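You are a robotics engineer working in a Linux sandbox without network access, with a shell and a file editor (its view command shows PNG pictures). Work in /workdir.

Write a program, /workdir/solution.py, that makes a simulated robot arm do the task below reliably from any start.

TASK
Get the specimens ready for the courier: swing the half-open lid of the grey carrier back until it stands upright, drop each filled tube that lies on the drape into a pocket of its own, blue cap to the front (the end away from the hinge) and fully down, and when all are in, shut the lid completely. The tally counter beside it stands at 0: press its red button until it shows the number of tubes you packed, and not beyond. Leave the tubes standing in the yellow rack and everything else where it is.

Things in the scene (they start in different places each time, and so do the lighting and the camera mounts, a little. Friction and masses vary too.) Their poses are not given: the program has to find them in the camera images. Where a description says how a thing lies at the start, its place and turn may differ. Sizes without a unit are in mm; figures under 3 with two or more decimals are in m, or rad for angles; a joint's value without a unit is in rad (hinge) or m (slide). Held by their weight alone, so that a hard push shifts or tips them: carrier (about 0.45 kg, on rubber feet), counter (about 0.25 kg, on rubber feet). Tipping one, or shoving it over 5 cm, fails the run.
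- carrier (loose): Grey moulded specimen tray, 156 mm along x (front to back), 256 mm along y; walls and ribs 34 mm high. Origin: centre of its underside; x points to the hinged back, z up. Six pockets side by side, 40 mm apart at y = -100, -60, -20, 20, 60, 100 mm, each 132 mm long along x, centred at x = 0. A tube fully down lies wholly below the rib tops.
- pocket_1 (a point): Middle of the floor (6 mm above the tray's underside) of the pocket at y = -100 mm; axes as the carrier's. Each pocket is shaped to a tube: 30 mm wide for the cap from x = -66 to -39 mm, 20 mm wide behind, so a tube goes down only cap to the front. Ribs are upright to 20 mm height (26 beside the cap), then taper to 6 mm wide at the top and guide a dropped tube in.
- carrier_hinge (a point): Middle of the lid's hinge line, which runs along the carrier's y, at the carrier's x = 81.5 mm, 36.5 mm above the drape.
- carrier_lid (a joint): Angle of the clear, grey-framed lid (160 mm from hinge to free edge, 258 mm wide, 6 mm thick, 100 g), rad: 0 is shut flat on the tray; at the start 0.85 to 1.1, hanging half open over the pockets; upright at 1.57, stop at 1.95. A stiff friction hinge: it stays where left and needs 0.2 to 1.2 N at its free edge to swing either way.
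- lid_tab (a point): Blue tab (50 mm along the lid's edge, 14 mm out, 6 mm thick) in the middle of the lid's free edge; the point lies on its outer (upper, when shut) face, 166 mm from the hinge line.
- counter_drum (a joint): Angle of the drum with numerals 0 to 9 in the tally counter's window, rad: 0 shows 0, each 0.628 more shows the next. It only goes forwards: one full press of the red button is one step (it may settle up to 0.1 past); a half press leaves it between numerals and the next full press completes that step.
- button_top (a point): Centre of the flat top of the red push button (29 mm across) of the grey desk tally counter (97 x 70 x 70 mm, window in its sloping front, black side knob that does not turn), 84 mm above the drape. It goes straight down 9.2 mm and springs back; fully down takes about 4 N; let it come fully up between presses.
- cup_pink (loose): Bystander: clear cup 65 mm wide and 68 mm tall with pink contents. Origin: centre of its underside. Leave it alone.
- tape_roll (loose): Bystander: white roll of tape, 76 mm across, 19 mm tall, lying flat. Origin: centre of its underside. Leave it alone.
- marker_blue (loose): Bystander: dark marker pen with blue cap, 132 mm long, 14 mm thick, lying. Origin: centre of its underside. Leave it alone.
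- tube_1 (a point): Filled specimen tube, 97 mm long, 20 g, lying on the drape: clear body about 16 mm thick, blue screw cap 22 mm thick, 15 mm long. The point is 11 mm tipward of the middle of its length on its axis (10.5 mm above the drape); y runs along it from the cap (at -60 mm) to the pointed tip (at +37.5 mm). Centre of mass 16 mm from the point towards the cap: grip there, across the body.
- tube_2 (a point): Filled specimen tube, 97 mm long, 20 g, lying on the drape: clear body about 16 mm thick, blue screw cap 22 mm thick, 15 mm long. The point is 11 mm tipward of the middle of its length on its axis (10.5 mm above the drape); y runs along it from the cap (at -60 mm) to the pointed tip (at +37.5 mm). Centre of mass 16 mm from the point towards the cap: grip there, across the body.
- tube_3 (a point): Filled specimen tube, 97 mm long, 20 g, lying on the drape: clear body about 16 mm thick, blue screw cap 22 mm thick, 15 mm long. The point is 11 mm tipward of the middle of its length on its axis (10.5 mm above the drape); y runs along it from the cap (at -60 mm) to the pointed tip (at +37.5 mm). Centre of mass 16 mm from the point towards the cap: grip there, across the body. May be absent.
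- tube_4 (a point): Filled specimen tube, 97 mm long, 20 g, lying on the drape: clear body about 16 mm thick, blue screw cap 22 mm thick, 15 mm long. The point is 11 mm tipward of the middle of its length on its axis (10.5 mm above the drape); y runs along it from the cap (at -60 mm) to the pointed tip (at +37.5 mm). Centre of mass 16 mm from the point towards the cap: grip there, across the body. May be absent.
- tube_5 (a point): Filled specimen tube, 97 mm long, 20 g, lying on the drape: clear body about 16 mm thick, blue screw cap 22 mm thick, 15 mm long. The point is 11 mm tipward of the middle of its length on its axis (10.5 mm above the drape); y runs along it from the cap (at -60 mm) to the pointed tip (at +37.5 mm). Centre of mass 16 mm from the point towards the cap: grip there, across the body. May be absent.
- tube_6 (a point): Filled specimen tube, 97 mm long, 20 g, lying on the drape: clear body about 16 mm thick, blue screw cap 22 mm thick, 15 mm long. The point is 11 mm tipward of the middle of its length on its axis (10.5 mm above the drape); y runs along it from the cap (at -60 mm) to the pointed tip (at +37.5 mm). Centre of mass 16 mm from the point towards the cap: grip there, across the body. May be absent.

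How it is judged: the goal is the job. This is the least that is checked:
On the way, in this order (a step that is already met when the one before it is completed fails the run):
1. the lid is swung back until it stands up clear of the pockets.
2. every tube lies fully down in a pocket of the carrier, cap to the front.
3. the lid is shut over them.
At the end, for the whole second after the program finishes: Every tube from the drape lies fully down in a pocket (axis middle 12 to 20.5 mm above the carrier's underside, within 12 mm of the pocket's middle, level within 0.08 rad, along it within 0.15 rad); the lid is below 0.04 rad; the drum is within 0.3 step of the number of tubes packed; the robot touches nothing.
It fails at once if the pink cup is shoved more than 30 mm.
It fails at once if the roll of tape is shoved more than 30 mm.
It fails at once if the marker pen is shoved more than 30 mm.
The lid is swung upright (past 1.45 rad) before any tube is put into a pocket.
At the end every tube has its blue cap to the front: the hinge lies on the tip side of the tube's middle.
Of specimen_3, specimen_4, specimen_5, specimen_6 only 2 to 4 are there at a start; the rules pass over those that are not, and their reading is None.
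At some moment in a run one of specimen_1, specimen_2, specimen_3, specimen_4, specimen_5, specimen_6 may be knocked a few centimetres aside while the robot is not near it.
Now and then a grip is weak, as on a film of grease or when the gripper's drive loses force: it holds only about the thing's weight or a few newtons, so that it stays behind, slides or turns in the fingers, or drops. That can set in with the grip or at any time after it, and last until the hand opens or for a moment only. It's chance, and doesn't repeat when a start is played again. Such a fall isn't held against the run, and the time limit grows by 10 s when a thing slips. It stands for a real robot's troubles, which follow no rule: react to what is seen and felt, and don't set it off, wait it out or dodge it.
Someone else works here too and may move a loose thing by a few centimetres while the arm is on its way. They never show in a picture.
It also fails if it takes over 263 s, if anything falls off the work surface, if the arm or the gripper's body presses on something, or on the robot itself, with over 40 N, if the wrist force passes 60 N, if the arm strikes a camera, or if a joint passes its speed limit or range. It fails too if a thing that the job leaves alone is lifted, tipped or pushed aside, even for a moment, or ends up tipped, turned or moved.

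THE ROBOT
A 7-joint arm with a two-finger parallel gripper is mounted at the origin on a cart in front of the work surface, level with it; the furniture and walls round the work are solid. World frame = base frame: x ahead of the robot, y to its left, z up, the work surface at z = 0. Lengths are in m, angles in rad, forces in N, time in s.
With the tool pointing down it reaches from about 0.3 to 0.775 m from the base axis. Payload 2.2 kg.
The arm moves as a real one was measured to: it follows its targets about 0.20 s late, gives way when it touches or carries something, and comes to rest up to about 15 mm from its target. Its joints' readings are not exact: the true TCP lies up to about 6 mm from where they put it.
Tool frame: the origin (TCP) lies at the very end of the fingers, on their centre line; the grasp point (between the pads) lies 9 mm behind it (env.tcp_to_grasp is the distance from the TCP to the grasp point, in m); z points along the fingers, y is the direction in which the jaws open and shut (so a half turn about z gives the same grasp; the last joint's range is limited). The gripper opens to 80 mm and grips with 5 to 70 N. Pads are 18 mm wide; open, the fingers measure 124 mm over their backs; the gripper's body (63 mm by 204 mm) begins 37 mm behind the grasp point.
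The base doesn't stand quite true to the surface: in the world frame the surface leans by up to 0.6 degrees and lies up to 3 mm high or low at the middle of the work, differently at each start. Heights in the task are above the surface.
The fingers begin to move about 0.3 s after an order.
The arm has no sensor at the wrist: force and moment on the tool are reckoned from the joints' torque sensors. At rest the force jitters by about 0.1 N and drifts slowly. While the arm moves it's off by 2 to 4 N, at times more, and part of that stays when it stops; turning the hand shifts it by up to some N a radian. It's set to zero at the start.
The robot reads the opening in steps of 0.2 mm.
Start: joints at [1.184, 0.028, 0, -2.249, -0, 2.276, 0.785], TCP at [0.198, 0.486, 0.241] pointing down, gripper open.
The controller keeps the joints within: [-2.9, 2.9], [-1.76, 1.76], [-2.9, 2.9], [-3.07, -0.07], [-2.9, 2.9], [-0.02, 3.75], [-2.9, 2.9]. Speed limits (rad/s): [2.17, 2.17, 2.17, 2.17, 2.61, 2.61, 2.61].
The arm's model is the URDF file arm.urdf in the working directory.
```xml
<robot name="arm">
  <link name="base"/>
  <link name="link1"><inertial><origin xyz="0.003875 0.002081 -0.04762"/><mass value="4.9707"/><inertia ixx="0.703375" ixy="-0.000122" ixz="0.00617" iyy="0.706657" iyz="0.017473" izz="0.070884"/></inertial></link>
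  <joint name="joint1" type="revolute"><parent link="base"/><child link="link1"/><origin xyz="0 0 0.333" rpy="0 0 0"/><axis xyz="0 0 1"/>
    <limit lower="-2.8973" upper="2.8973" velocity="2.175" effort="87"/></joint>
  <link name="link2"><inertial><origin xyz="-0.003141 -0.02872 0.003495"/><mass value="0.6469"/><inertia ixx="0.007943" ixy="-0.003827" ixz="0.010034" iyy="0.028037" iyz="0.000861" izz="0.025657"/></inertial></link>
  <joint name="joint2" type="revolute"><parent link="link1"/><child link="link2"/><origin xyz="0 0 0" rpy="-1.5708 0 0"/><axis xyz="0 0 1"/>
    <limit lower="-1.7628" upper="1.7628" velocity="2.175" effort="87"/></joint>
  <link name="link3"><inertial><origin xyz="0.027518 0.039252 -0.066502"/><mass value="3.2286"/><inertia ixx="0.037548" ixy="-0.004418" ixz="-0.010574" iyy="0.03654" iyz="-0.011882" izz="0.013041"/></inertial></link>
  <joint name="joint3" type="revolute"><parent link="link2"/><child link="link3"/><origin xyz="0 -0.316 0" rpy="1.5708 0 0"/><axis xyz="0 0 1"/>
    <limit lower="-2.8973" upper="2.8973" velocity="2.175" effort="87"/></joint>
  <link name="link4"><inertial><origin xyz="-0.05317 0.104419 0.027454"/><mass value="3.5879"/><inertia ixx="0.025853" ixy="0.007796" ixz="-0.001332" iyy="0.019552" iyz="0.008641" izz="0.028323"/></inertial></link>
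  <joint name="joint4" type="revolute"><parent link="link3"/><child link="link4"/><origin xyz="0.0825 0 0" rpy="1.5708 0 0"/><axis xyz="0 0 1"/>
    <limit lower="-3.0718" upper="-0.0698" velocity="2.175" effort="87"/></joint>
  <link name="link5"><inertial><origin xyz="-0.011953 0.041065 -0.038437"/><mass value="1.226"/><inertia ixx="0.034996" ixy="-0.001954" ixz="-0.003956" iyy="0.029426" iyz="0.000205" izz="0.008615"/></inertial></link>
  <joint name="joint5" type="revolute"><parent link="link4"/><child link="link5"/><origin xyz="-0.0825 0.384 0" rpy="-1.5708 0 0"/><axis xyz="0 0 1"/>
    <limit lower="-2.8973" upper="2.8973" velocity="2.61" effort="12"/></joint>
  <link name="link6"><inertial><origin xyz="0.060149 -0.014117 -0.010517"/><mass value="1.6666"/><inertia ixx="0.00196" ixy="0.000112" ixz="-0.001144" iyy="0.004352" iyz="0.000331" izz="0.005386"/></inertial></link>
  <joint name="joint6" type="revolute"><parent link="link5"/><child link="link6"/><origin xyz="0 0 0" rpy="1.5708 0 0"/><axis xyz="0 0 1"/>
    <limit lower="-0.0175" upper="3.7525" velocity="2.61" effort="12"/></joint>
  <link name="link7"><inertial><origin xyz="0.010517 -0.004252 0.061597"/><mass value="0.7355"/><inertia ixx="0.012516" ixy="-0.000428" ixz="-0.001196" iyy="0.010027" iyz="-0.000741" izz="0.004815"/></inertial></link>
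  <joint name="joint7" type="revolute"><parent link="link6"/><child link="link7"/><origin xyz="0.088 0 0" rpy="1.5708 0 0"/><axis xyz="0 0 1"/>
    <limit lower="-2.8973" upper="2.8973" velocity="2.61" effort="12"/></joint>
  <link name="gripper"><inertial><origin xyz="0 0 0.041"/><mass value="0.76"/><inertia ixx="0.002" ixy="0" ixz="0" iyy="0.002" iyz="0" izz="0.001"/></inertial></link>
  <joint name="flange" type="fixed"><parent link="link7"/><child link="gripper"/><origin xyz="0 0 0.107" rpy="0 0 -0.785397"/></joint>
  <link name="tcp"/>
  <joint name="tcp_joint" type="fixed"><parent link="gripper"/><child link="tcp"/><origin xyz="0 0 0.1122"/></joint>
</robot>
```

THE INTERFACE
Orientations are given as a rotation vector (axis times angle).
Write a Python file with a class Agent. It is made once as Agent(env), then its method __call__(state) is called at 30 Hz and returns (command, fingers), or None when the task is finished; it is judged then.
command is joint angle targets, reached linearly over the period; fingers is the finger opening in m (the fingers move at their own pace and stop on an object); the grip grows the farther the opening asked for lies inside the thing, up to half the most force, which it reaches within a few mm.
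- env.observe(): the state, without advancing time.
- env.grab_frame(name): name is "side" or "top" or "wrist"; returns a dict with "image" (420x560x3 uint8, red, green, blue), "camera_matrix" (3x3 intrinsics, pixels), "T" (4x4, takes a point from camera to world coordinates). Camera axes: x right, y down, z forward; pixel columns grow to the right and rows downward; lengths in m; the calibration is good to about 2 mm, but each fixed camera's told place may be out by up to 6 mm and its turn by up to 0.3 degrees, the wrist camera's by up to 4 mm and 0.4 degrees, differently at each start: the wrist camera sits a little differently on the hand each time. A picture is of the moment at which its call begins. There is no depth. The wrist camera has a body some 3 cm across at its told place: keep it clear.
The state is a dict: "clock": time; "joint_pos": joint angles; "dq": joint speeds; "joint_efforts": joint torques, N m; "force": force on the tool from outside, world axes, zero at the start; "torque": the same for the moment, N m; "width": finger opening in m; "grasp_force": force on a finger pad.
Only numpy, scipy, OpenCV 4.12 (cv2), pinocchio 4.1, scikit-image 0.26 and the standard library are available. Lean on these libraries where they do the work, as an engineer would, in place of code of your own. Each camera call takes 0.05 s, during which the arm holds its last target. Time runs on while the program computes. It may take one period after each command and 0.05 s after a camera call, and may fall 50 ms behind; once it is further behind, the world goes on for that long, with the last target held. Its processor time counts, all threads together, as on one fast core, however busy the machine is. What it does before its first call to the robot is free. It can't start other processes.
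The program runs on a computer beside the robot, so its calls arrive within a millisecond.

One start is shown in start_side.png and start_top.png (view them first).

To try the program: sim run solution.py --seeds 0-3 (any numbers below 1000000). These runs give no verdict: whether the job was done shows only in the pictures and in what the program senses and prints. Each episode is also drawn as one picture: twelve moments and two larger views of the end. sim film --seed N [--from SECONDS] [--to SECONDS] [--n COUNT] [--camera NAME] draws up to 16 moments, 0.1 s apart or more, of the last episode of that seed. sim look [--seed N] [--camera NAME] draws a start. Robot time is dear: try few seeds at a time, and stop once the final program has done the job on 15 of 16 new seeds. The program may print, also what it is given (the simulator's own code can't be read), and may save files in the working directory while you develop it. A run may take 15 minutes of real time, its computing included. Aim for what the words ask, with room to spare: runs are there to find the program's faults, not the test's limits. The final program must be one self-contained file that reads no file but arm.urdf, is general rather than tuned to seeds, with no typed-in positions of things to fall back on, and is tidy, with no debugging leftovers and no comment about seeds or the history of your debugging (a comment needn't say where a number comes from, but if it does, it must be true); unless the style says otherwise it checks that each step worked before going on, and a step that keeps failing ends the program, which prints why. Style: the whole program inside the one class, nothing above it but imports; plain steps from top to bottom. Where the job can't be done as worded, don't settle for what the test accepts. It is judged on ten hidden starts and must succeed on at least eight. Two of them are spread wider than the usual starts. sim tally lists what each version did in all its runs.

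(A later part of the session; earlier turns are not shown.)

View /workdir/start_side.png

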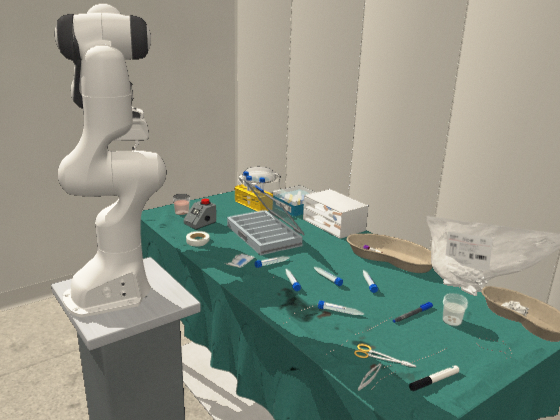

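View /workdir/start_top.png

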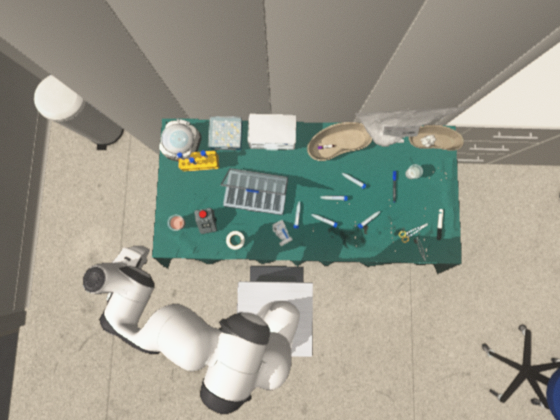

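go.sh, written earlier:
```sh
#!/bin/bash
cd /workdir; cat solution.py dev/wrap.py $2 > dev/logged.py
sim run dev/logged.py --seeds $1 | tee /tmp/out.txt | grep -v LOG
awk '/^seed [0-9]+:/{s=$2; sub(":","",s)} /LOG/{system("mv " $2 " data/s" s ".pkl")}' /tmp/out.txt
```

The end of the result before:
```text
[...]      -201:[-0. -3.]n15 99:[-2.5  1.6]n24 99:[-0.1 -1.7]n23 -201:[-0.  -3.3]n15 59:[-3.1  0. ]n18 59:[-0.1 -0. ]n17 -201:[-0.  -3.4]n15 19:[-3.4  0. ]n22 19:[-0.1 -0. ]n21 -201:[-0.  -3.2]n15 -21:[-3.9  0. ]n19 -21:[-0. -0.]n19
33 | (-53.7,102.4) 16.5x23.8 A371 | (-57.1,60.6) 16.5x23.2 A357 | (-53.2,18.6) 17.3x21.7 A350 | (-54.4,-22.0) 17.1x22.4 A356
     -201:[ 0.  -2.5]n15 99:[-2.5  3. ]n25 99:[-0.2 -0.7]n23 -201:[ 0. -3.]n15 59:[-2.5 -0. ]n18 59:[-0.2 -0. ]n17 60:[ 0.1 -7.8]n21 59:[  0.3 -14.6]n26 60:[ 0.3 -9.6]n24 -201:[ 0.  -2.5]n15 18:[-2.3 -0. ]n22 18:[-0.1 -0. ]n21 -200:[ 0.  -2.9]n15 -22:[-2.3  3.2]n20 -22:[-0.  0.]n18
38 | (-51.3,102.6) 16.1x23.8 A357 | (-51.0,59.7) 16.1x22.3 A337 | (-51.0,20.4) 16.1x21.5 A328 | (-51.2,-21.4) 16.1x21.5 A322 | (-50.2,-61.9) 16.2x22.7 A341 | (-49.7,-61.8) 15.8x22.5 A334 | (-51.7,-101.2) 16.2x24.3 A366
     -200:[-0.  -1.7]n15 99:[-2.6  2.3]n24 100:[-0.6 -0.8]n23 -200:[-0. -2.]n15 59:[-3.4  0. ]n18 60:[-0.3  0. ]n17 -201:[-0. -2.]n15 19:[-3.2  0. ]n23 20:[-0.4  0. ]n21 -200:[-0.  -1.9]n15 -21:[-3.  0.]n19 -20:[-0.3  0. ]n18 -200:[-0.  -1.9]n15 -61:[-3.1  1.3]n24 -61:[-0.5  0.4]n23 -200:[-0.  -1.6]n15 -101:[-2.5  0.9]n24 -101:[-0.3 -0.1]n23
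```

```bash
cd /workdir; python3 - <<'E'
exec(open('dev/ed.py').read())
method('track_carrier','')
rep('''    def inspect_lid(self):''','''    def track_carrier(self, view):
        """Refines the carrier's place from close by, or from above if it seems moved. True if the hand stayed."""
        try:
            pose = self.fit_carrier(view, self.carrier, [0, 1])
            if self.distance(pose, self.carrier) < 0.009:
                self.carrier = pose
                return True
        except RuntimeError as why:
            self.report(why)
        yield from self.inspect_carrier(0.0, 0.02, 0.17)
        return False

    def inspect_lid(self):''')
method('drop_in_pocket','''
    def drop_in_pocket(self):
        """Lines the tube up beside the carrier, carries it low over the empty pockets and lets it go."""
        cap = self.measure_held_cap(self.look("wrist"))
        self.side_errors.append(cap[1])
        empty = self.POCKETS_Y[~self.filled]
        if not len(empty):
            raise RuntimeError("no pocket is free")

        def lined_up(y, height):
            return self.over_carrier(self.SEAT_X + cap[0], y + cap[1], height)

        y = self.to_local(self.carrier, self.pose[:3])[1]
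        if self.on_carrier(self.pose[:3], 0.0):
            pocket = empty[np.argmin(np.abs(empty - y))]
        else:
            pocket = empty[0] if y > 0 else empty[-1]
            yield from self.travel(lined_up(np.copysign(0.20, y), 0.06))
            view = self.look("wrist")
            cap = self.measure_held_cap(view)
            if (yield from self.track_carrier(view)):
                yield from self.move(lined_up(pocket, 0.05))
        for attempt in range(5):
            if self.pose[2] > self.level + 0.055:
                yield from self.travel(lined_up(pocket, 0.05))
            view = self.look("wrist")
            cap = self.measure_held_cap(view)
            if attempt < 2 and not (yield from self.track_carrier(view)):
                continue
            if np.all(np.abs(view["hand"] - lined_up(pocket, self.DROP_HEIGHT)) < [0.002, 0.0025, 0.003, 0.05]):
                yield from self.set_fingers(0.032)
                yield from self.rise(0.07)
                return
            yield from self.move(lined_up(pocket, self.DROP_HEIGHT))
        raise RuntimeError("the tube could not be lined up with its pocket")
''')
method('still_held','')
rep('''        return np.array(pixels), np.array(edges)
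''','''        normals = [edge[3:] for edge in edges]
        supported = [normals.count(normal) > 3 for normal in normals]
        return np.array(pixels)[supported], np.array(edges)[supported]
''')
rep('''            if pocket is not None and -0.063 < self.to_local(self.carrier, tube[:3])[0] < -0.046:
''','''            # A cap that is not fully down is nearer and tilted, so it looks much bigger.
            area = np.sum(self.sample(view, "blue", self.grid(tube, 0.017, 0.0005, tube[2])) > 0.14) * 0.0005 ** 2
            if (pocket is not None and area < 1.33 * 2 * self.CAP_RADIUS * self.CAP_LENGTH
                    and -0.063 < self.to_local(self.carrier, tube[:3])[0] < -0.044):
''')
rep('''            if len(pixels) >= 5:
''','''            if len(pixels) >= 5 and pixels.min() > 0 and np.all(pixels.max(axis=0)[::-1] + 1 < labels.shape):
''')
rep('"""Patches of a colour laid','"""Whole patches of a colour, laid')
rep('''        self.filled, self.strays = self.sort_carried_tubes((yield from self.inspect_carrier(0.0, 0.02, 0.16)))
''','''        self.filled, strays = self.sort_carried_tubes((yield from self.inspect_carrier(0.0, 0.02, 0.16)))
        self.strays = [tube for tube in strays if not self.disproved(tube)]
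''')
save()
E
sed -i "s/_f('track_carrier'/_g('track_carrier'/" dev/wrap.py
python3 - <<'E'
import sys; sys.path.insert(0,'dev')
from off import *
for s in (8,15,1,11,20,33,38):
    F=load(s)[0]; o=[]
    for f in F:
        if f['by']=='inspect_carrier' and f['T'][2,3]<.28 and f['st']['grasp_force']<1:
            v=replay(f); a.carrier=a.fit_carrier(v,a.carrier,[0,1,2,3]); x,y=a.sort_carried_tubes(v); r=''.join(map(str,x*1))+f'+{len(y)}'
            if r not in o: o.append(r)
            A=[int(np.sum(a.sample(v,"blue",a.grid(t,.017,.0005,t[2]))>.14)/4) for t in a.find_tubes(v,a.carrier[2]+.017,-9)]
    C=np.array([c for f in F if f['by']=='drop_in_pocket' and (c:=a.fit_nearest_cap(replay(f))) is not None])
    print(s,o,A,np.sort(C[:,2]*1e3).round(1)[[0,1,2,-1]])
E
(echo "FAULTS=[(-.016,0,.05,0),(.008,0,.044,0),(-.011,0,.05,0)]"; cat dev/inj.py) > dev/injA.py
(echo "FAULTS=[(0,-.145,.05,0,1),(0,-.01,.05,-.3)]"; cat dev/inj.py) > dev/injB.py
dev/go.sh 12 dev/injA.py; dev/go.sh 15 dev/injB.py
```

```text
8 ['000000+0', '000000+1', '000001+0', '000001+1', '000001+2', '100001+1', '100101+1'] [539, 333, 349, 355] [-0.2 -0.1  0.2  8.8]
15 ['000000+0', '000000+1'] [226] [ 7.7  7.8  7.8 10.2]
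1 ['000000+0', '000001+0', '000011+0', '000111+0', '001111+0', '011111+0', '111111+0'] [376, 358, 335, 353, 338, 343] [6.9 7.  7.1 7.9]
11 ['000000+0', '000001+0', '000011+0', '000111+0', '001111+0', '011111+0', '111111+0'] [348, 361, 379, 366, 352, 358] [4.5 4.6 4.6 7.5]
20 ['000000+0', '000001+0', '000011+0', '000111+0', '001111+0'] [352, 340, 337, 353] [6.9 7.  7.1 8.1]
33 ['000000+0', '000001+0', '000011+0', '000111+0', '001111+0'] [369, 366, 359, 381] [5.6 5.8 5.9 6.9]
38 ['000000+0', '000001+0', '000011+0', '000111+0', '001111+0', '011111+0', '111111+0'] [375, 331, 340, 349, 369, 354] [ 7.6  7.7  7.7 10.1]
seed 12: ran (137.42 s, 0.45 s of it while the program computed)
  peaks (forces smoothed over 0.04 s; joint_speed as a share of its limit): {'wrist_N': 13.47, 'joint_speed': 0.7}; upsets: ['specimen_2 knocked at 14.6 s']
  printed:
    33 s, INJECT (-0.016, 0, 0.05, 0).
    36 s, pack next tube: the tube does not lie fully down in a pocket.
    61 s, INJECT (0.008, 0, 0.044, 0).
    64 s, pack next tube: the tube does not lie fully down in a pocket.
    83 s, INJECT (-0.011, 0, 0.05, 0).
    86 s, pack next tube: the tube does not lie fully down in a pocket.
    Done: 4 tubes packed, lid shut, button pressed 4 times.
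seed 12 drawn, picture: /workdir/pics/film_14_12.png
1 run
seed 15: ran (120.3 s, 0.42 s of it while the program computed)
  peaks (forces smoothed over 0.04 s; joint_speed as a share of its limit): {'wrist_N': 11.81, 'joint_speed': 0.7}; upsets: ['specimen_3 knocked at 44.4 s']
  printed:
    26 s, INJECT (0, -0.145, 0.05, 0, 1).
    30 s, pack next tube: the tube does not lie fully down in a pocket.
    40 s, INJECT (0, -0.01, 0.05, -0.3).
    Done: 4 tubes packed, lid shut, button pressed 4 times.
seed 15 drawn, picture: /workdir/pics/film_15_15.png
1 run
```

```bash
cd /workdir; cat > dev/final.py <<'E'
from off import *
it=[]
for s in sys.argv[1:]:
    F,L,N=load(s); ov=[f for f in F if f['by']=='inspect_carrier' and f['T'][2,3]<.28]
    v=replay(ov[-1]); xs=[round(float(a.to_local(a.carrier,t[:3])[0]*1e3),1) for t in a.find_tubes(v,a.carrier[2]+.017,-9)]
    td=[float(n.split()[2]) for n in N if 'touch_down' in n]; k=sum(x>.07 for x in td)
    print(s,'caps',xs,'carrier moved',((ov[-1]['carrier']-ov[2]['carrier'])*1e3).round(1),'lid',[n.split()[-1] for n in N if 'measure_lid' in n],'lid top',td[-k-1],'button',td[-k:])
    c=lambda f:cv2.resize(f['image'][100:285,140:475],(760,420),interpolation=cv2.INTER_CUBIC)
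    d=np.uint8(c(F[0])*.35+c(F[-3])*.65)
    it.append((s,np.hstack([ov[-1]['image'],cv2.resize(F[-1]['image'][40:300,200:460][::-1,::-1],(420,420),interpolation=cv2.INTER_CUBIC),d])))
sheet(it,'/tmp/m.png',1)
E
python3 dev/pickf.py 12:36,64,86 15:30,33,43; cp /tmp/m.png /tmp/m2.png; python3 dev/final.py 12 15 38 1
```

View /tmp/m.png

View /tmp/m2.png

```bash
cd /workdir; sed -n 1,420p solution.py; awk 'length>120{print FILENAME": "FNR}' solution.py; wc -l solution.py
```

```text
12 caps [-55.2, -55.5, -55.3, -47.1] carrier moved [-0.  -0.1  0.   0.7] lid ['0.92', '0.92', '0.92', '0.92', '1.64', '1.64', '-0.1'] lid top 0.0389 button [0.0824, 0.0826, 0.083, 0.0827]
15 caps [-52.8, -52.1, -52.0, -46.4] carrier moved [ 0.1  0.1  0.  -0.9] lid ['1.0', '0.98', '0.98', '0.98', '1.65', '1.65', '-0.1'] lid top 0.0391 button [0.086, 0.0862, 0.0857, 0.0863]
38 caps [-51.9, -51.4, -51.2, -51.1, -51.4, -50.4] carrier moved [ 0.  -0.1 -0.1  0.5] lid ['1.07', '1.07', '1.07', '1.65', '1.65', '0.44', '1.64', '1.65', '0.44', '1.64', '1.65', '-0.1'] lid top 0.0389 button [0.0828, 0.0827, 0.0826, 0.0828, 0.0826, 0.0828]
1 caps [-53.3, -53.3, -53.4, -52.8, -52.2, -50.5] carrier moved [ 0.1 -0.1 -0.  -0.9] lid ['0.94', '0.93', '0.93', '1.62', '1.62', '-0.1'] lid top 0.0392 button [0.0838, 0.0835, 0.0836, 0.0836, 0.0835, 0.0839]
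```

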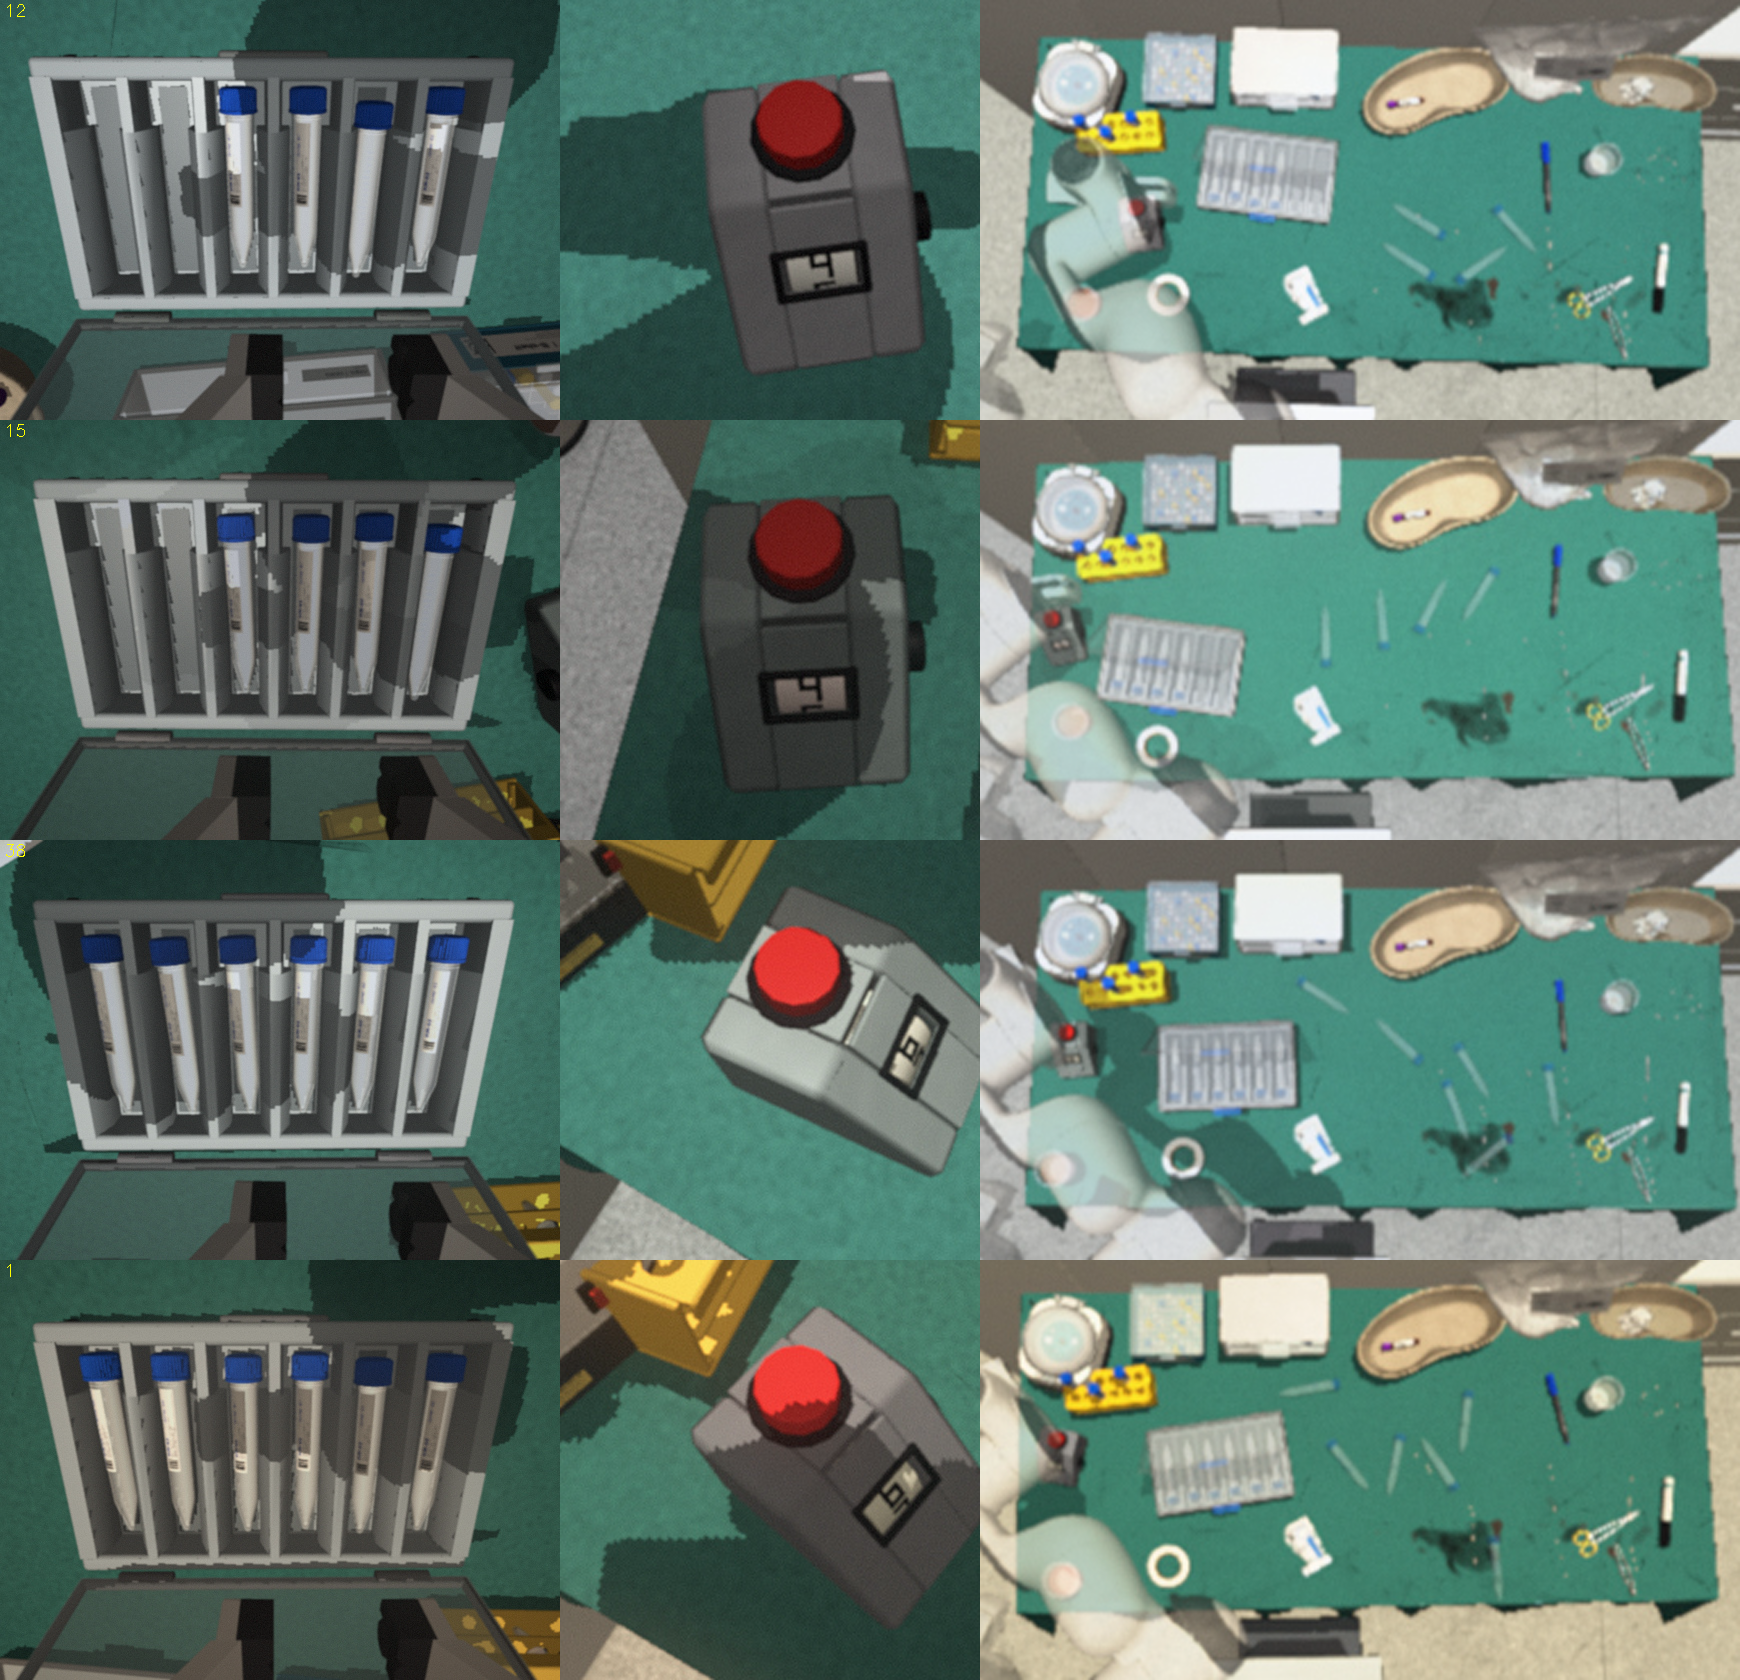

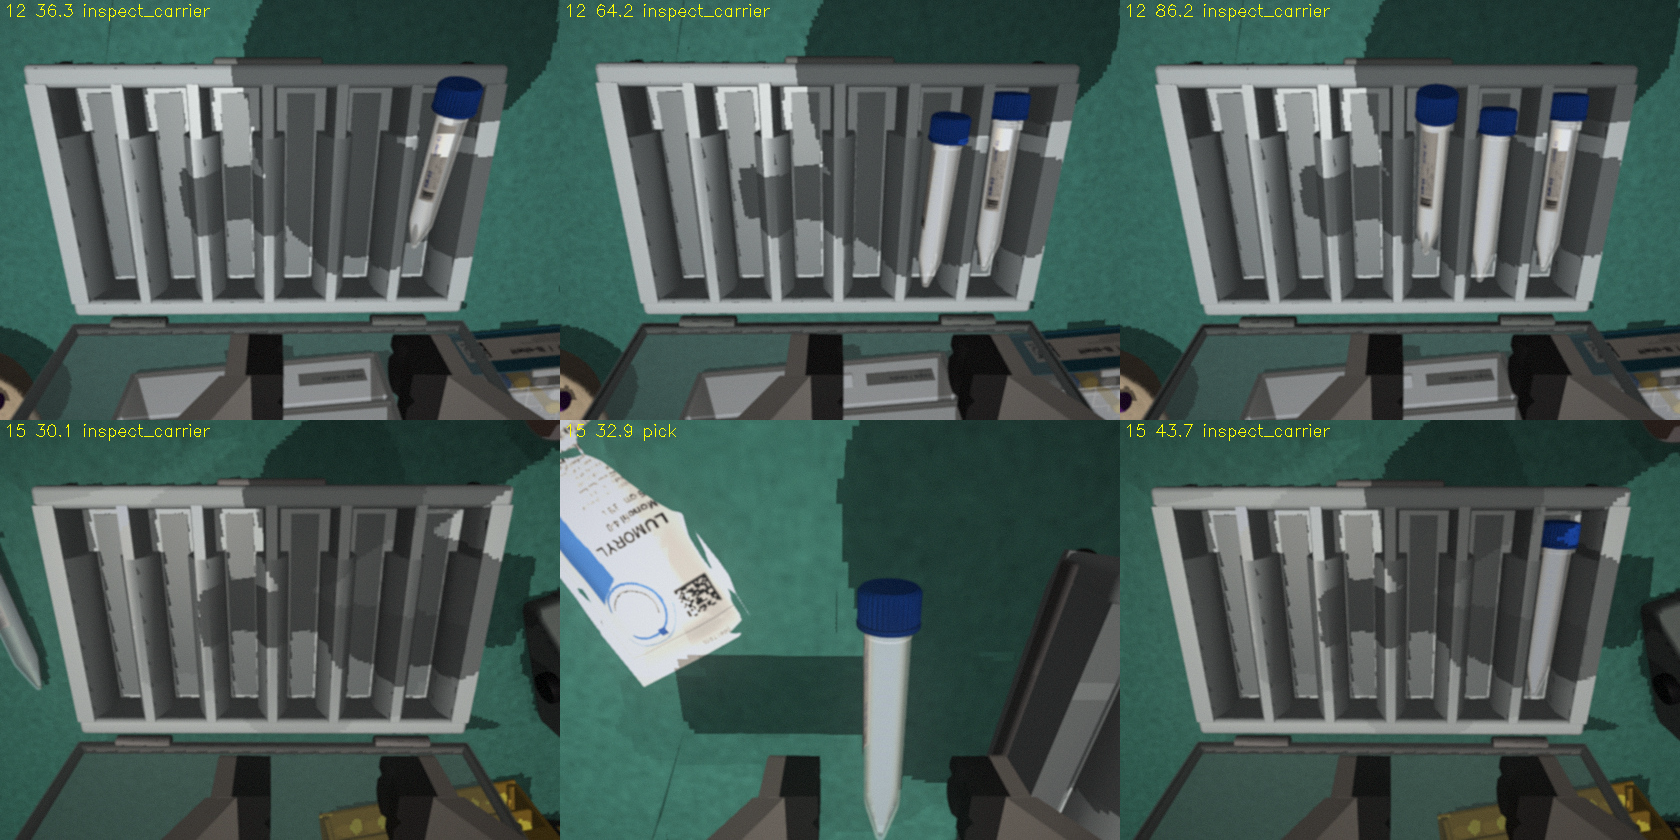

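```text
import itertools

import cv2
import numpy as np
import pinocchio as pin
from scipy import ndimage
from scipy.interpolate import CubicSpline
from scipy.optimize import least_squares
from scipy.spatial import cKDTree


class Agent:
    """Opens the carrier, packs the tubes, shuts the lid and counts the tubes on the tally counter.

    The steps are generators that yield once per control period; one that fails raises RuntimeError.
    Units are m, rad, N and s. A pose is (x, y, z, yaw). The hand always points down and its yaw is
    the direction from the fingers to the wrist camera. A tube's pose is the middle of its cap and
    the direction from tip to cap. Obstacles are columns (x, y, height) standing on the drape.
    """

    # Carrier, in its own frame.
    HALF_DEPTH, HALF_WIDTH, WALL_TOP = 0.078, 0.128, 0.034
    POCKETS_Y = np.array([-0.10, -0.06, -0.02, 0.02, 0.06, 0.10])
    SEAT_X, SEAT_Z = -0.051, 0.017  # middle of a cap that lies fully down
    HINGE_X, HINGE_Z = 0.0815, 0.0365
    LID_LENGTH, TAB_END = 0.160, 0.174
    HALF_OPEN, UPRIGHT = 1.0, 1.62

    # Tubes and counter.
    TUBE_LENGTH, CAP_RADIUS, CAP_LENGTH, CAP_TO_GRIP = 0.097, 0.011, 0.015, 0.0365
    BUTTON_TOP, BUTTON_STROKE = 0.084, 0.0092
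    DROP_HEIGHT = 0.044  # of the fingertips; keeps the gripper's body above a counter beside the carrier

    # The arm follows its targets like a damped spring, in tool and joint space, with dry friction.
    PERIOD = 1 / 30
    TOOL_STIFFNESS = np.array([400, 400, 400, 15, 15, 15])
    TOOL_DAMPING = np.array([37, 37, 37, 2, 2, 2])
    JOINT_STIFFNESS = np.diag([35, 25, 50, 21, 35, 25, 10])
    JOINT_DAMPING = np.diag([5, 7, 5, 5, 3, 2.4, 1.3])
    FRICTION = np.array([0.7, 1.25, 0.85, 0.9, 0.6, 0.5, 0.42])
    UNBALANCED_WEIGHT = 1.7
    YAW_RANGE = (-1.95, 3.55)  # of the hand, from the direction in which the arm reaches
    REACH = 0.775

    def __init__(self, env):
        cv2.setNumThreads(1)
        self.env = env
        self.model = pin.buildModelFromUrdf("arm.urdf")
        self.data = self.model.createData()
        self.tcp = self.model.getFrameId("tcp")
        self.flange = self.model.getFrameId("gripper")
        self.state = env.observe()
        self.target = np.array(self.state["joint_pos"])
        self.past_targets = [self.target] * 4
        self.trim = np.zeros(7)
        self.opening = 0.0
        self.press_force = 0.0
        self.pose = self.hand_pose()
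        self.home = self.pose.copy()
        self.level = 0.0  # the arm's reading of z when the fingertips touch the drape
        self.camera_shift = np.zeros(3)  # correction of the top camera's told place
        self.side_errors = [0.0]  # how far to the side the wrist camera saw tubes held in the middle
        self.misses = []  # places where the top camera saw a tube and the wrist camera none
        self.steps = self.job()

    def __call__(self, state):
        self.state = state
        try:
            next(self.steps)
        except StopIteration:
            return None
        except RuntimeError as why:
            print(f"Giving up: {why}.")
            return None
        return self.servo(), self.opening

    # ------------------------------------------------------------------ the job

    def job(self):
        self.survey()
        yield from self.persist(self.align_cameras)
        yield from self.persist(self.clear_behind_lid)
        yield from self.persist(self.open_lid)
        yield from self.persist(self.feel_level)
        while (yield from self.persist(self.pack_next_tube, tries=6)):
            pass
        count = int(self.filled.sum())
        yield from self.persist(self.shut_lid)
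        for _ in range(count):
            yield from self.persist(self.press_button)
        yield from self.rise(0.18)
        print(f"Done: {count} tubes packed, lid shut, button pressed {count} times.")

    def persist(self, step, tries=3):
        """Runs a step until it works; after a failure the hand backs off and puts down what it holds."""
        name = step.__name__.replace("_", " ")
        for failures in range(tries):
            try:
                if failures:
                    self.press_force = 0.0
                    yield from self.rise(0.10)
                    if self.holding():
                        yield from self.set_down()
                return (yield from step())
            except RuntimeError as why:
                reason = str(why)
            self.report(f"{name}: {reason}")
        raise RuntimeError(f"'{name}' failed {tries} times, lastly because {reason}")

    def report(self, event):
        print(f"{self.state['clock']:.0f} s, {event}.")

    def survey(self):
        """Finds the carrier, the tubes and all that stands tall while the arm is out of the way."""
        top = self.look("top")
        self.carrier = self.fit_carrier(top, self.search_carrier(top, np.zeros(4), self.REACH, 0.8), [0, 1, 3])
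        self.lid = self.measure_lid(top) or self.HALF_OPEN
        self.first_tubes = self.find_loose_tubes(top)
        self.scenery = self.carve_scenery(top, self.look("side"))
        self.clutter = self.find_clutter(top, [0, 0], self.REACH + 0.05)

    def align_cameras(self):
        """Corrects the top camera's place by where the wrist camera sees the carrier."""
        from_above = self.carrier.copy()
        yield from self.inspect_lid()
        shift = (self.carrier - from_above)[:3] * [1, 1, 0]
        if np.linalg.norm(shift) < 0.027:  # more than this is a moved carrier, not the camera's error
            self.camera_shift += shift
            self.scenery += shift
            self.clutter += shift

    def clear_behind_lid(self):
        """Moves the tubes that the upright lid would shut in out into the open."""
        yield from self.inspect_lid()
        for tube in self.find_loose_tubes(self.look("top")):
            if self.shut_in(tube, self.lid):
                yield from self.pick(tube)
                yield from self.set_down()

    def open_lid(self):
        """Pushes the tab back along its arc with the side of the shut fingers."""
        self.opening = 0.0
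        yield from self.inspect_lid()

        def pushing(angle):  # the fingers rise a little faster than the tab, so that friction helps
            x, _, z = self.lid_point(angle, self.TAB_END)
            return self.over_carrier(x - 0.012, 0, z - 0.016 - 0.013 * (self.UPRIGHT - angle))

        if self.lid < self.UPRIGHT - 0.08:
            start = pushing(self.lid - 0.18)
            yield from self.move(self.at_height(start, 0.25), start, settle=0.1)
            yield from self.follow([pushing(a) for a in self.ramp(self.lid - 0.18, self.UPRIGHT, 2.6)])
            self.lid = self.UPRIGHT
            yield from self.move(self.over_carrier(0.05, 0, 0.21), settle=0)
            yield from self.inspect_lid()
        if self.lid < self.UPRIGHT - 0.10:
            raise RuntimeError(f"the lid stands at only {self.lid:.2f} rad")

    def feel_level(self):
        """Touches the middle rib to learn how the arm's readings relate to heights above the drape."""
        yield from self.move(self.over_carrier(-0.02, 0, 0.22), self.over_carrier(-0.02, 0, 0.055))
        height = yield from self.touch_down(0.04)
        if abs(height - self.WALL_TOP) > 0.012:
            raise RuntimeError("the carrier's rib is not where it was seen")
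        self.level += height - self.WALL_TOP
        yield from self.rise(0.07)

    def pack_next_tube(self):
        """Packs one more tube. Returns False once all lie in their pockets."""
        if self.lid < self.UPRIGHT - 0.10:
            yield from self.open_lid()
        yield from self.inspect_pockets()
        before = self.filled.sum()
        if self.strays:
            yield from self.rescue(self.strays[0])
        else:
            tubes = yield from self.look_for_tubes()
            if not tubes:
                yield from self.confirm_all_packed()
                return False
            tube = min(tubes, key=lambda tube: self.plan_grip(tube, self.clutter)[0] + self.distance(tube, self.carrier))
            if self.shut_in(tube, self.HALF_OPEN):
                yield from self.lower_lid(self.HALF_OPEN)
                yield from self.rise(0.24)
                yield from self.pick(tube)
                raise RuntimeError("a tube had to be fetched from behind the lid")
            yield from self.pick(tube)
            yield from self.drop_in_pocket()
        yield from self.inspect_pockets()
        if self.filled.sum() <= before:
            raise RuntimeError("the tube does not lie fully down in a pocket")
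        return True

    def look_for_tubes(self):
        """Tubes on the drape. If none shows, the arm goes aside in case it hides one."""
        for viewpoint in (self.pose, np.r_[self.home[:3], self.pose[3]]):
            yield from self.travel(viewpoint)
            view = self.look("top")
            tubes = [tube for tube in self.find_loose_tubes(view) if not self.disproved(tube)]
            if tubes:
                self.clutter = self.find_clutter(view, [0, 0], self.REACH + 0.05)
                break
        return tubes

    def confirm_all_packed(self):
        yield from self.inspect_pockets()
        expected = sum(not self.disproved(tube) for tube in self.first_tubes)
        if self.strays or self.filled.sum() < max(expected, 1):
            raise RuntimeError(f"{self.filled.sum()} of {expected} tubes are packed and no other shows")

    def pick(self, tube):
        """Grips a tube and lifts it, looking again if it needs a nudge, is moved or stays behind."""
        rest = self.support_height(tube)
        on_drape, clutter = rest < 0.01, self.clutter
        for _ in range(5):
            tube, clutter, grip, squeeze = yield from self.sight(tube, clutter)
            nudge = self.plan_nudge(tube, clutter) if squeeze > 0.007 else None
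            if nudge:
                self.report("nudging a hemmed-in tube clear")
                yield from self.push(*nudge, rest - 0.01 * on_drape, rest + 0.011)
                continue
            if squeeze > 0.013:
                raise RuntimeError("a tube lies where the hand has no room")
            yield from self.travel(self.at_height(grip, rest + 0.045))
            if on_drape and self.nearest(self.find_caps(self.look("wrist"), tube[2]), tube, 0.009) is None:
                self.report("the tube moved as the hand came down")
                continue
            yield from self.move(self.at_height(grip, rest + 0.027), settle=0)
            height = yield from self.touch_down(0.045)
            if height > rest + 0.011:
                raise RuntimeError("a finger landed on something beside the tube")
            yield from self.move(self.at_height(grip, (height if on_drape else max(height, rest)) + 0.0015), settle=0)
            yield from self.set_fingers(0.0)
            yield from self.rise(0.065)
            if self.holding():
                return
            self.report("the tube stayed behind")
        raise RuntimeError("the tube could not be lifted")

    def sight(self, tube, clutter):
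        """Hovers over a tube, turned to grip it. Returns the tube, clutter, grip and squeeze as seen from there."""
        rest = self.support_height(tube)
        already_there = self.distance(self.pose, tube) < 0.08
        _, grip, self.opening, _ = self.plan_grip(tube, clutter, turn_cost=2 * already_there)
        for _ in range(3):
            hover = self.at_height(grip, rest + 0.125)
            while self.overlap(hover, self.opening, self.obstacles()) > 0.003:
                hover[2] += 0.02
            yield from self.travel(hover)
            view = self.look("wrist")
            if rest < 0.01:
                seen = self.nearest(self.find_loose_tubes(view), tube, 0.08)
            else:
                seen = self.nearest(self.sort_carried_tubes(view)[1], tube, 0.06)
            if seen is None:
                self.misses.append(tube)
                raise RuntimeError("the tube is not where it was seen")
            tube, clutter = seen, self.find_clutter(view, seen, 0.17)
            _, grip, self.opening, squeeze = self.plan_grip(tube, clutter, turn_cost=2)
            if self.distance(grip, hover) < 0.025 and abs(grip[3] - hover[3]) < 0.5:
                break
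        return tube, clutter, grip, squeeze

    def drop_in_pocket(self):
        """Lines the tube up beside the carrier, carries it low over the empty pockets and lets it go."""
        cap = self.measure_held_cap(self.look("wrist"))
        self.side_errors.append(cap[1])
        empty = self.POCKETS_Y[~self.filled]
        if not len(empty):
            raise RuntimeError("no pocket is free")

        def lined_up(y, height):
            return self.over_carrier(self.SEAT_X + cap[0], y + cap[1], height)

        y = self.to_local(self.carrier, self.pose[:3])[1]
        if self.on_carrier(self.pose[:3], 0.0):
            pocket = empty[np.argmin(np.abs(empty - y))]
        else:
            pocket = empty[0] if y > 0 else empty[-1]
            yield from self.travel(lined_up(np.copysign(0.20, y), 0.06))
            view = self.look("wrist")
            cap = self.measure_held_cap(view)
            if (yield from self.track_carrier(view)):
                yield from self.move(lined_up(pocket, 0.05))
        for attempt in range(5):
            if self.pose[2] > self.level + 0.055:
                yield from self.travel(lined_up(pocket, 0.05))
            view = self.look("wrist")
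            cap = self.measure_held_cap(view)
            if attempt < 2 and not (yield from self.track_carrier(view)):
                continue
            if np.all(np.abs(view["hand"] - lined_up(pocket, self.DROP_HEIGHT)) < [0.002, 0.0025, 0.003, 0.05]):
                yield from self.set_fingers(0.032)
                yield from self.rise(0.07)
                return
            yield from self.move(lined_up(pocket, self.DROP_HEIGHT))
        raise RuntimeError("the tube could not be lined up with its pocket")

    def set_down(self):
        """Lays the held tube on the nearest free patch of drape, where it can be gripped afresh."""
        spots = self.grid(self.pose, 0.3, 0.02, 0).reshape(-1, 3)[:, :2]
        spots = spots[np.abs(np.linalg.norm(spots, axis=1) - 0.51) < 0.13]
        room = np.minimum(cKDTree(self.clutter[:, :2]).query(spots)[0],
                          cKDTree(self.obstacles()[:, :2]).query(spots)[0] - 0.04)
        x, y = spots[np.argmax(np.minimum(room, 0.08) - 0.05 * np.linalg.norm(spots - self.pose[:2], axis=1))]
        spot = np.array([x, y, 0, np.arctan2(y, x) + 2.9])
        yield from self.travel(self.at_height(spot, 0.08))
        yield from self.move(self.at_height(spot, 0.045))
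        yield from self.creep(0.04, lambda force: force > 5)
        yield from self.set_fingers(0.04)
        self.clutter = np.vstack([self.clutter, self.to_world(spot, [[end, 0, 0.02] for end in (-0.05, 0, 0.05)])])
        yield from self.rise(0.10)

    def rescue(self, tube):
        """Slides a tube that rides too far forward or back into its pocket; packs any other one afresh."""
        pocket = self.pocket_under(tube, 0.014)
        if pocket is None or self.filled[pocket]:
            yield from self.pick(tube)
            yield from self.drop_in_pocket()
            return
        x, y = self.to_local(self.carrier, tube[:3])[0], self.POCKETS_Y[pocket]
        side = np.sign(x - self.SEAT_X)
        yield from self.push(self.over_carrier(x + side * 0.030, y, 0), self.over_carrier(self.SEAT_X + side * 0.016, y, 0),
                             self.WALL_TOP + (0.003 if side < 0 else -0.008), self.WALL_TOP + 0.012)

    def push(self, start, end, lowest, highest):
        """Lowers the shut fingers at start until they touch or reach the lowest height, and slides them to end."""
        yield from self.set_fingers(0.0)
        yield from self.travel(self.at_height(start, highest + 0.02))
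        height = yield from self.creep(highest + 0.02 - lowest, lambda force: self.state["grasp_force"] > 0.3 or force > 6)
        height = lowest if height is None else height + 0.0005
        if height > highest:
            raise RuntimeError("the fingers found no room to push the tube")
        yield from self.move(self.at_height(end, height), speed=0.025)
        yield from self.rise(0.07)

    def lower_lid(self, angle):
        """Sweeps the lid forwards to an angle with the tips of the shut fingers."""
        self.opening = 0.0
        yield from self.inspect_lid()
        y = min((0.0, -0.05, 0.05, -0.10, 0.10),
                key=lambda y: max(np.linalg.norm(self.over_carrier(0.13, y, 0)[:2]), self.REACH - 0.02))

        def pushing(angle):
            x, _, z = self.lid_point(angle + 0.02, self.LID_LENGTH - 0.012)
            return self.over_carrier(x + 0.009, y, z)

        behind = pushing(self.lid + 0.16)
        yield from self.move(self.at_height(behind, 0.25), behind, settle=0.1)
        yield from self.follow([pushing(a) for a in self.ramp(self.lid + 0.16, angle, 1 + 2 * abs(self.lid - angle))])
        yield from self.wait(0.2)
        self.lid = angle

    def shut_lid(self):
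        """Lowers the lid and presses it home; it is shut if it stops at the height of the tray plus its own."""
        yield from self.lower_lid(0.10)
        height = yield from self.touch_down(0.04, pad_force=2.5)
        yield from self.rise(0.13)
        gap = height - self.WALL_TOP - 0.006
        if abs(gap) > 0.004:
            raise RuntimeError(f"the lid stopped {1000 * gap:.0f} mm from shut")
        lid = self.measure_lid(self.look("wrist"))
        if lid is None or lid > 0.3:
            raise RuntimeError("the lid did not stay down")
        self.lid = 0.0

    def press_button(self):
        """One press, counted only if the button is felt to go its whole stroke and to come up again."""
        height = self.carrier[2] + self.BUTTON_TOP - 0.004
        button = self.find_button(self.look("wrist"), height)
        if button is None:
            button = self.find_button(self.look("top"), height)
        if button is None:
            yield from self.travel(np.r_[self.home[:3], self.pose[3]])
            button = self.find_button(self.look("top"), height)
        for _ in range(4):
            if button is None:
                raise RuntimeError("the red button is not to be seen")
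            columns = self.obstacles()
            columns = columns[np.linalg.norm(columns[:, :2] - button[:2], axis=1) > 0.08]
            above = min((self.at_height([*button, np.arctan2(button[1], button[0]) + turn], 0.075)
                         for turn in (2.6, 3.0, 2.2, 3.4, 1.8, 1.4)),
                        key=lambda pose: self.overlap(pose, 0.0, columns))
            yield from self.travel(self.at_height(above, 0.125), columns)
            button = self.find_button(self.look("wrist"), height)
            if button is not None and self.distance(button, above) < 0.003:
                break
        else:
            raise RuntimeError("the fingers could not be lined up with the button")
        yield from self.move(self.at_height(above, self.BUTTON_TOP + 0.010), settle=0.1)
        top = yield from self.touch_down(0.025, speed=0.02)
        for share in self.ramp(0, 1, 0.7):
            self.press_force = 7.0 * share
            yield from self.follow([self.at_height(above, top - share * self.BUTTON_STROKE)])
        yield from self.wait(0.35)
        stroke = top - (self.hand_pose()[2] - self.level)
        self.press_force = 0.0
        yield from self.rise(0.125)
        if abs(stroke - self.BUTTON_STROKE) > 0.0025:
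            raise RuntimeError(f"the button went down {1000 * stroke:.1f} mm")

    # ------------------------------------------------------------------ checks

    def inspect_carrier(self, x, y, height):
        """Finds the carrier afresh from above, in case it was moved. Returns the view."""
        lost = False
        for _ in range(4):
            viewpoint = self.over_carrier(-0.06, 0.02, 0.34) if lost else self.over_carrier(x, y, height)
            if not np.allclose(self.pose, viewpoint, atol=0.008):
                yield from self.travel(viewpoint)
            view, before = self.look("wrist"), self.carrier
            try:
                self.carrier = self.fit_carrier(view, self.search_carrier(view, before, 0.24, 0.5), [0, 1, 2, 3])
            except RuntimeError:
                lost = True
                continue
            if not lost and self.distance(before, self.carrier) < (0.013 if height < 0.2 else 0.03):
                return view
            lost = False
        raise RuntimeError("the carrier is not to be seen")
solution.py: 181
solution.py: 323
solution.py: 330
solution.py: 597
solution.py: 760
983 solution.py
```

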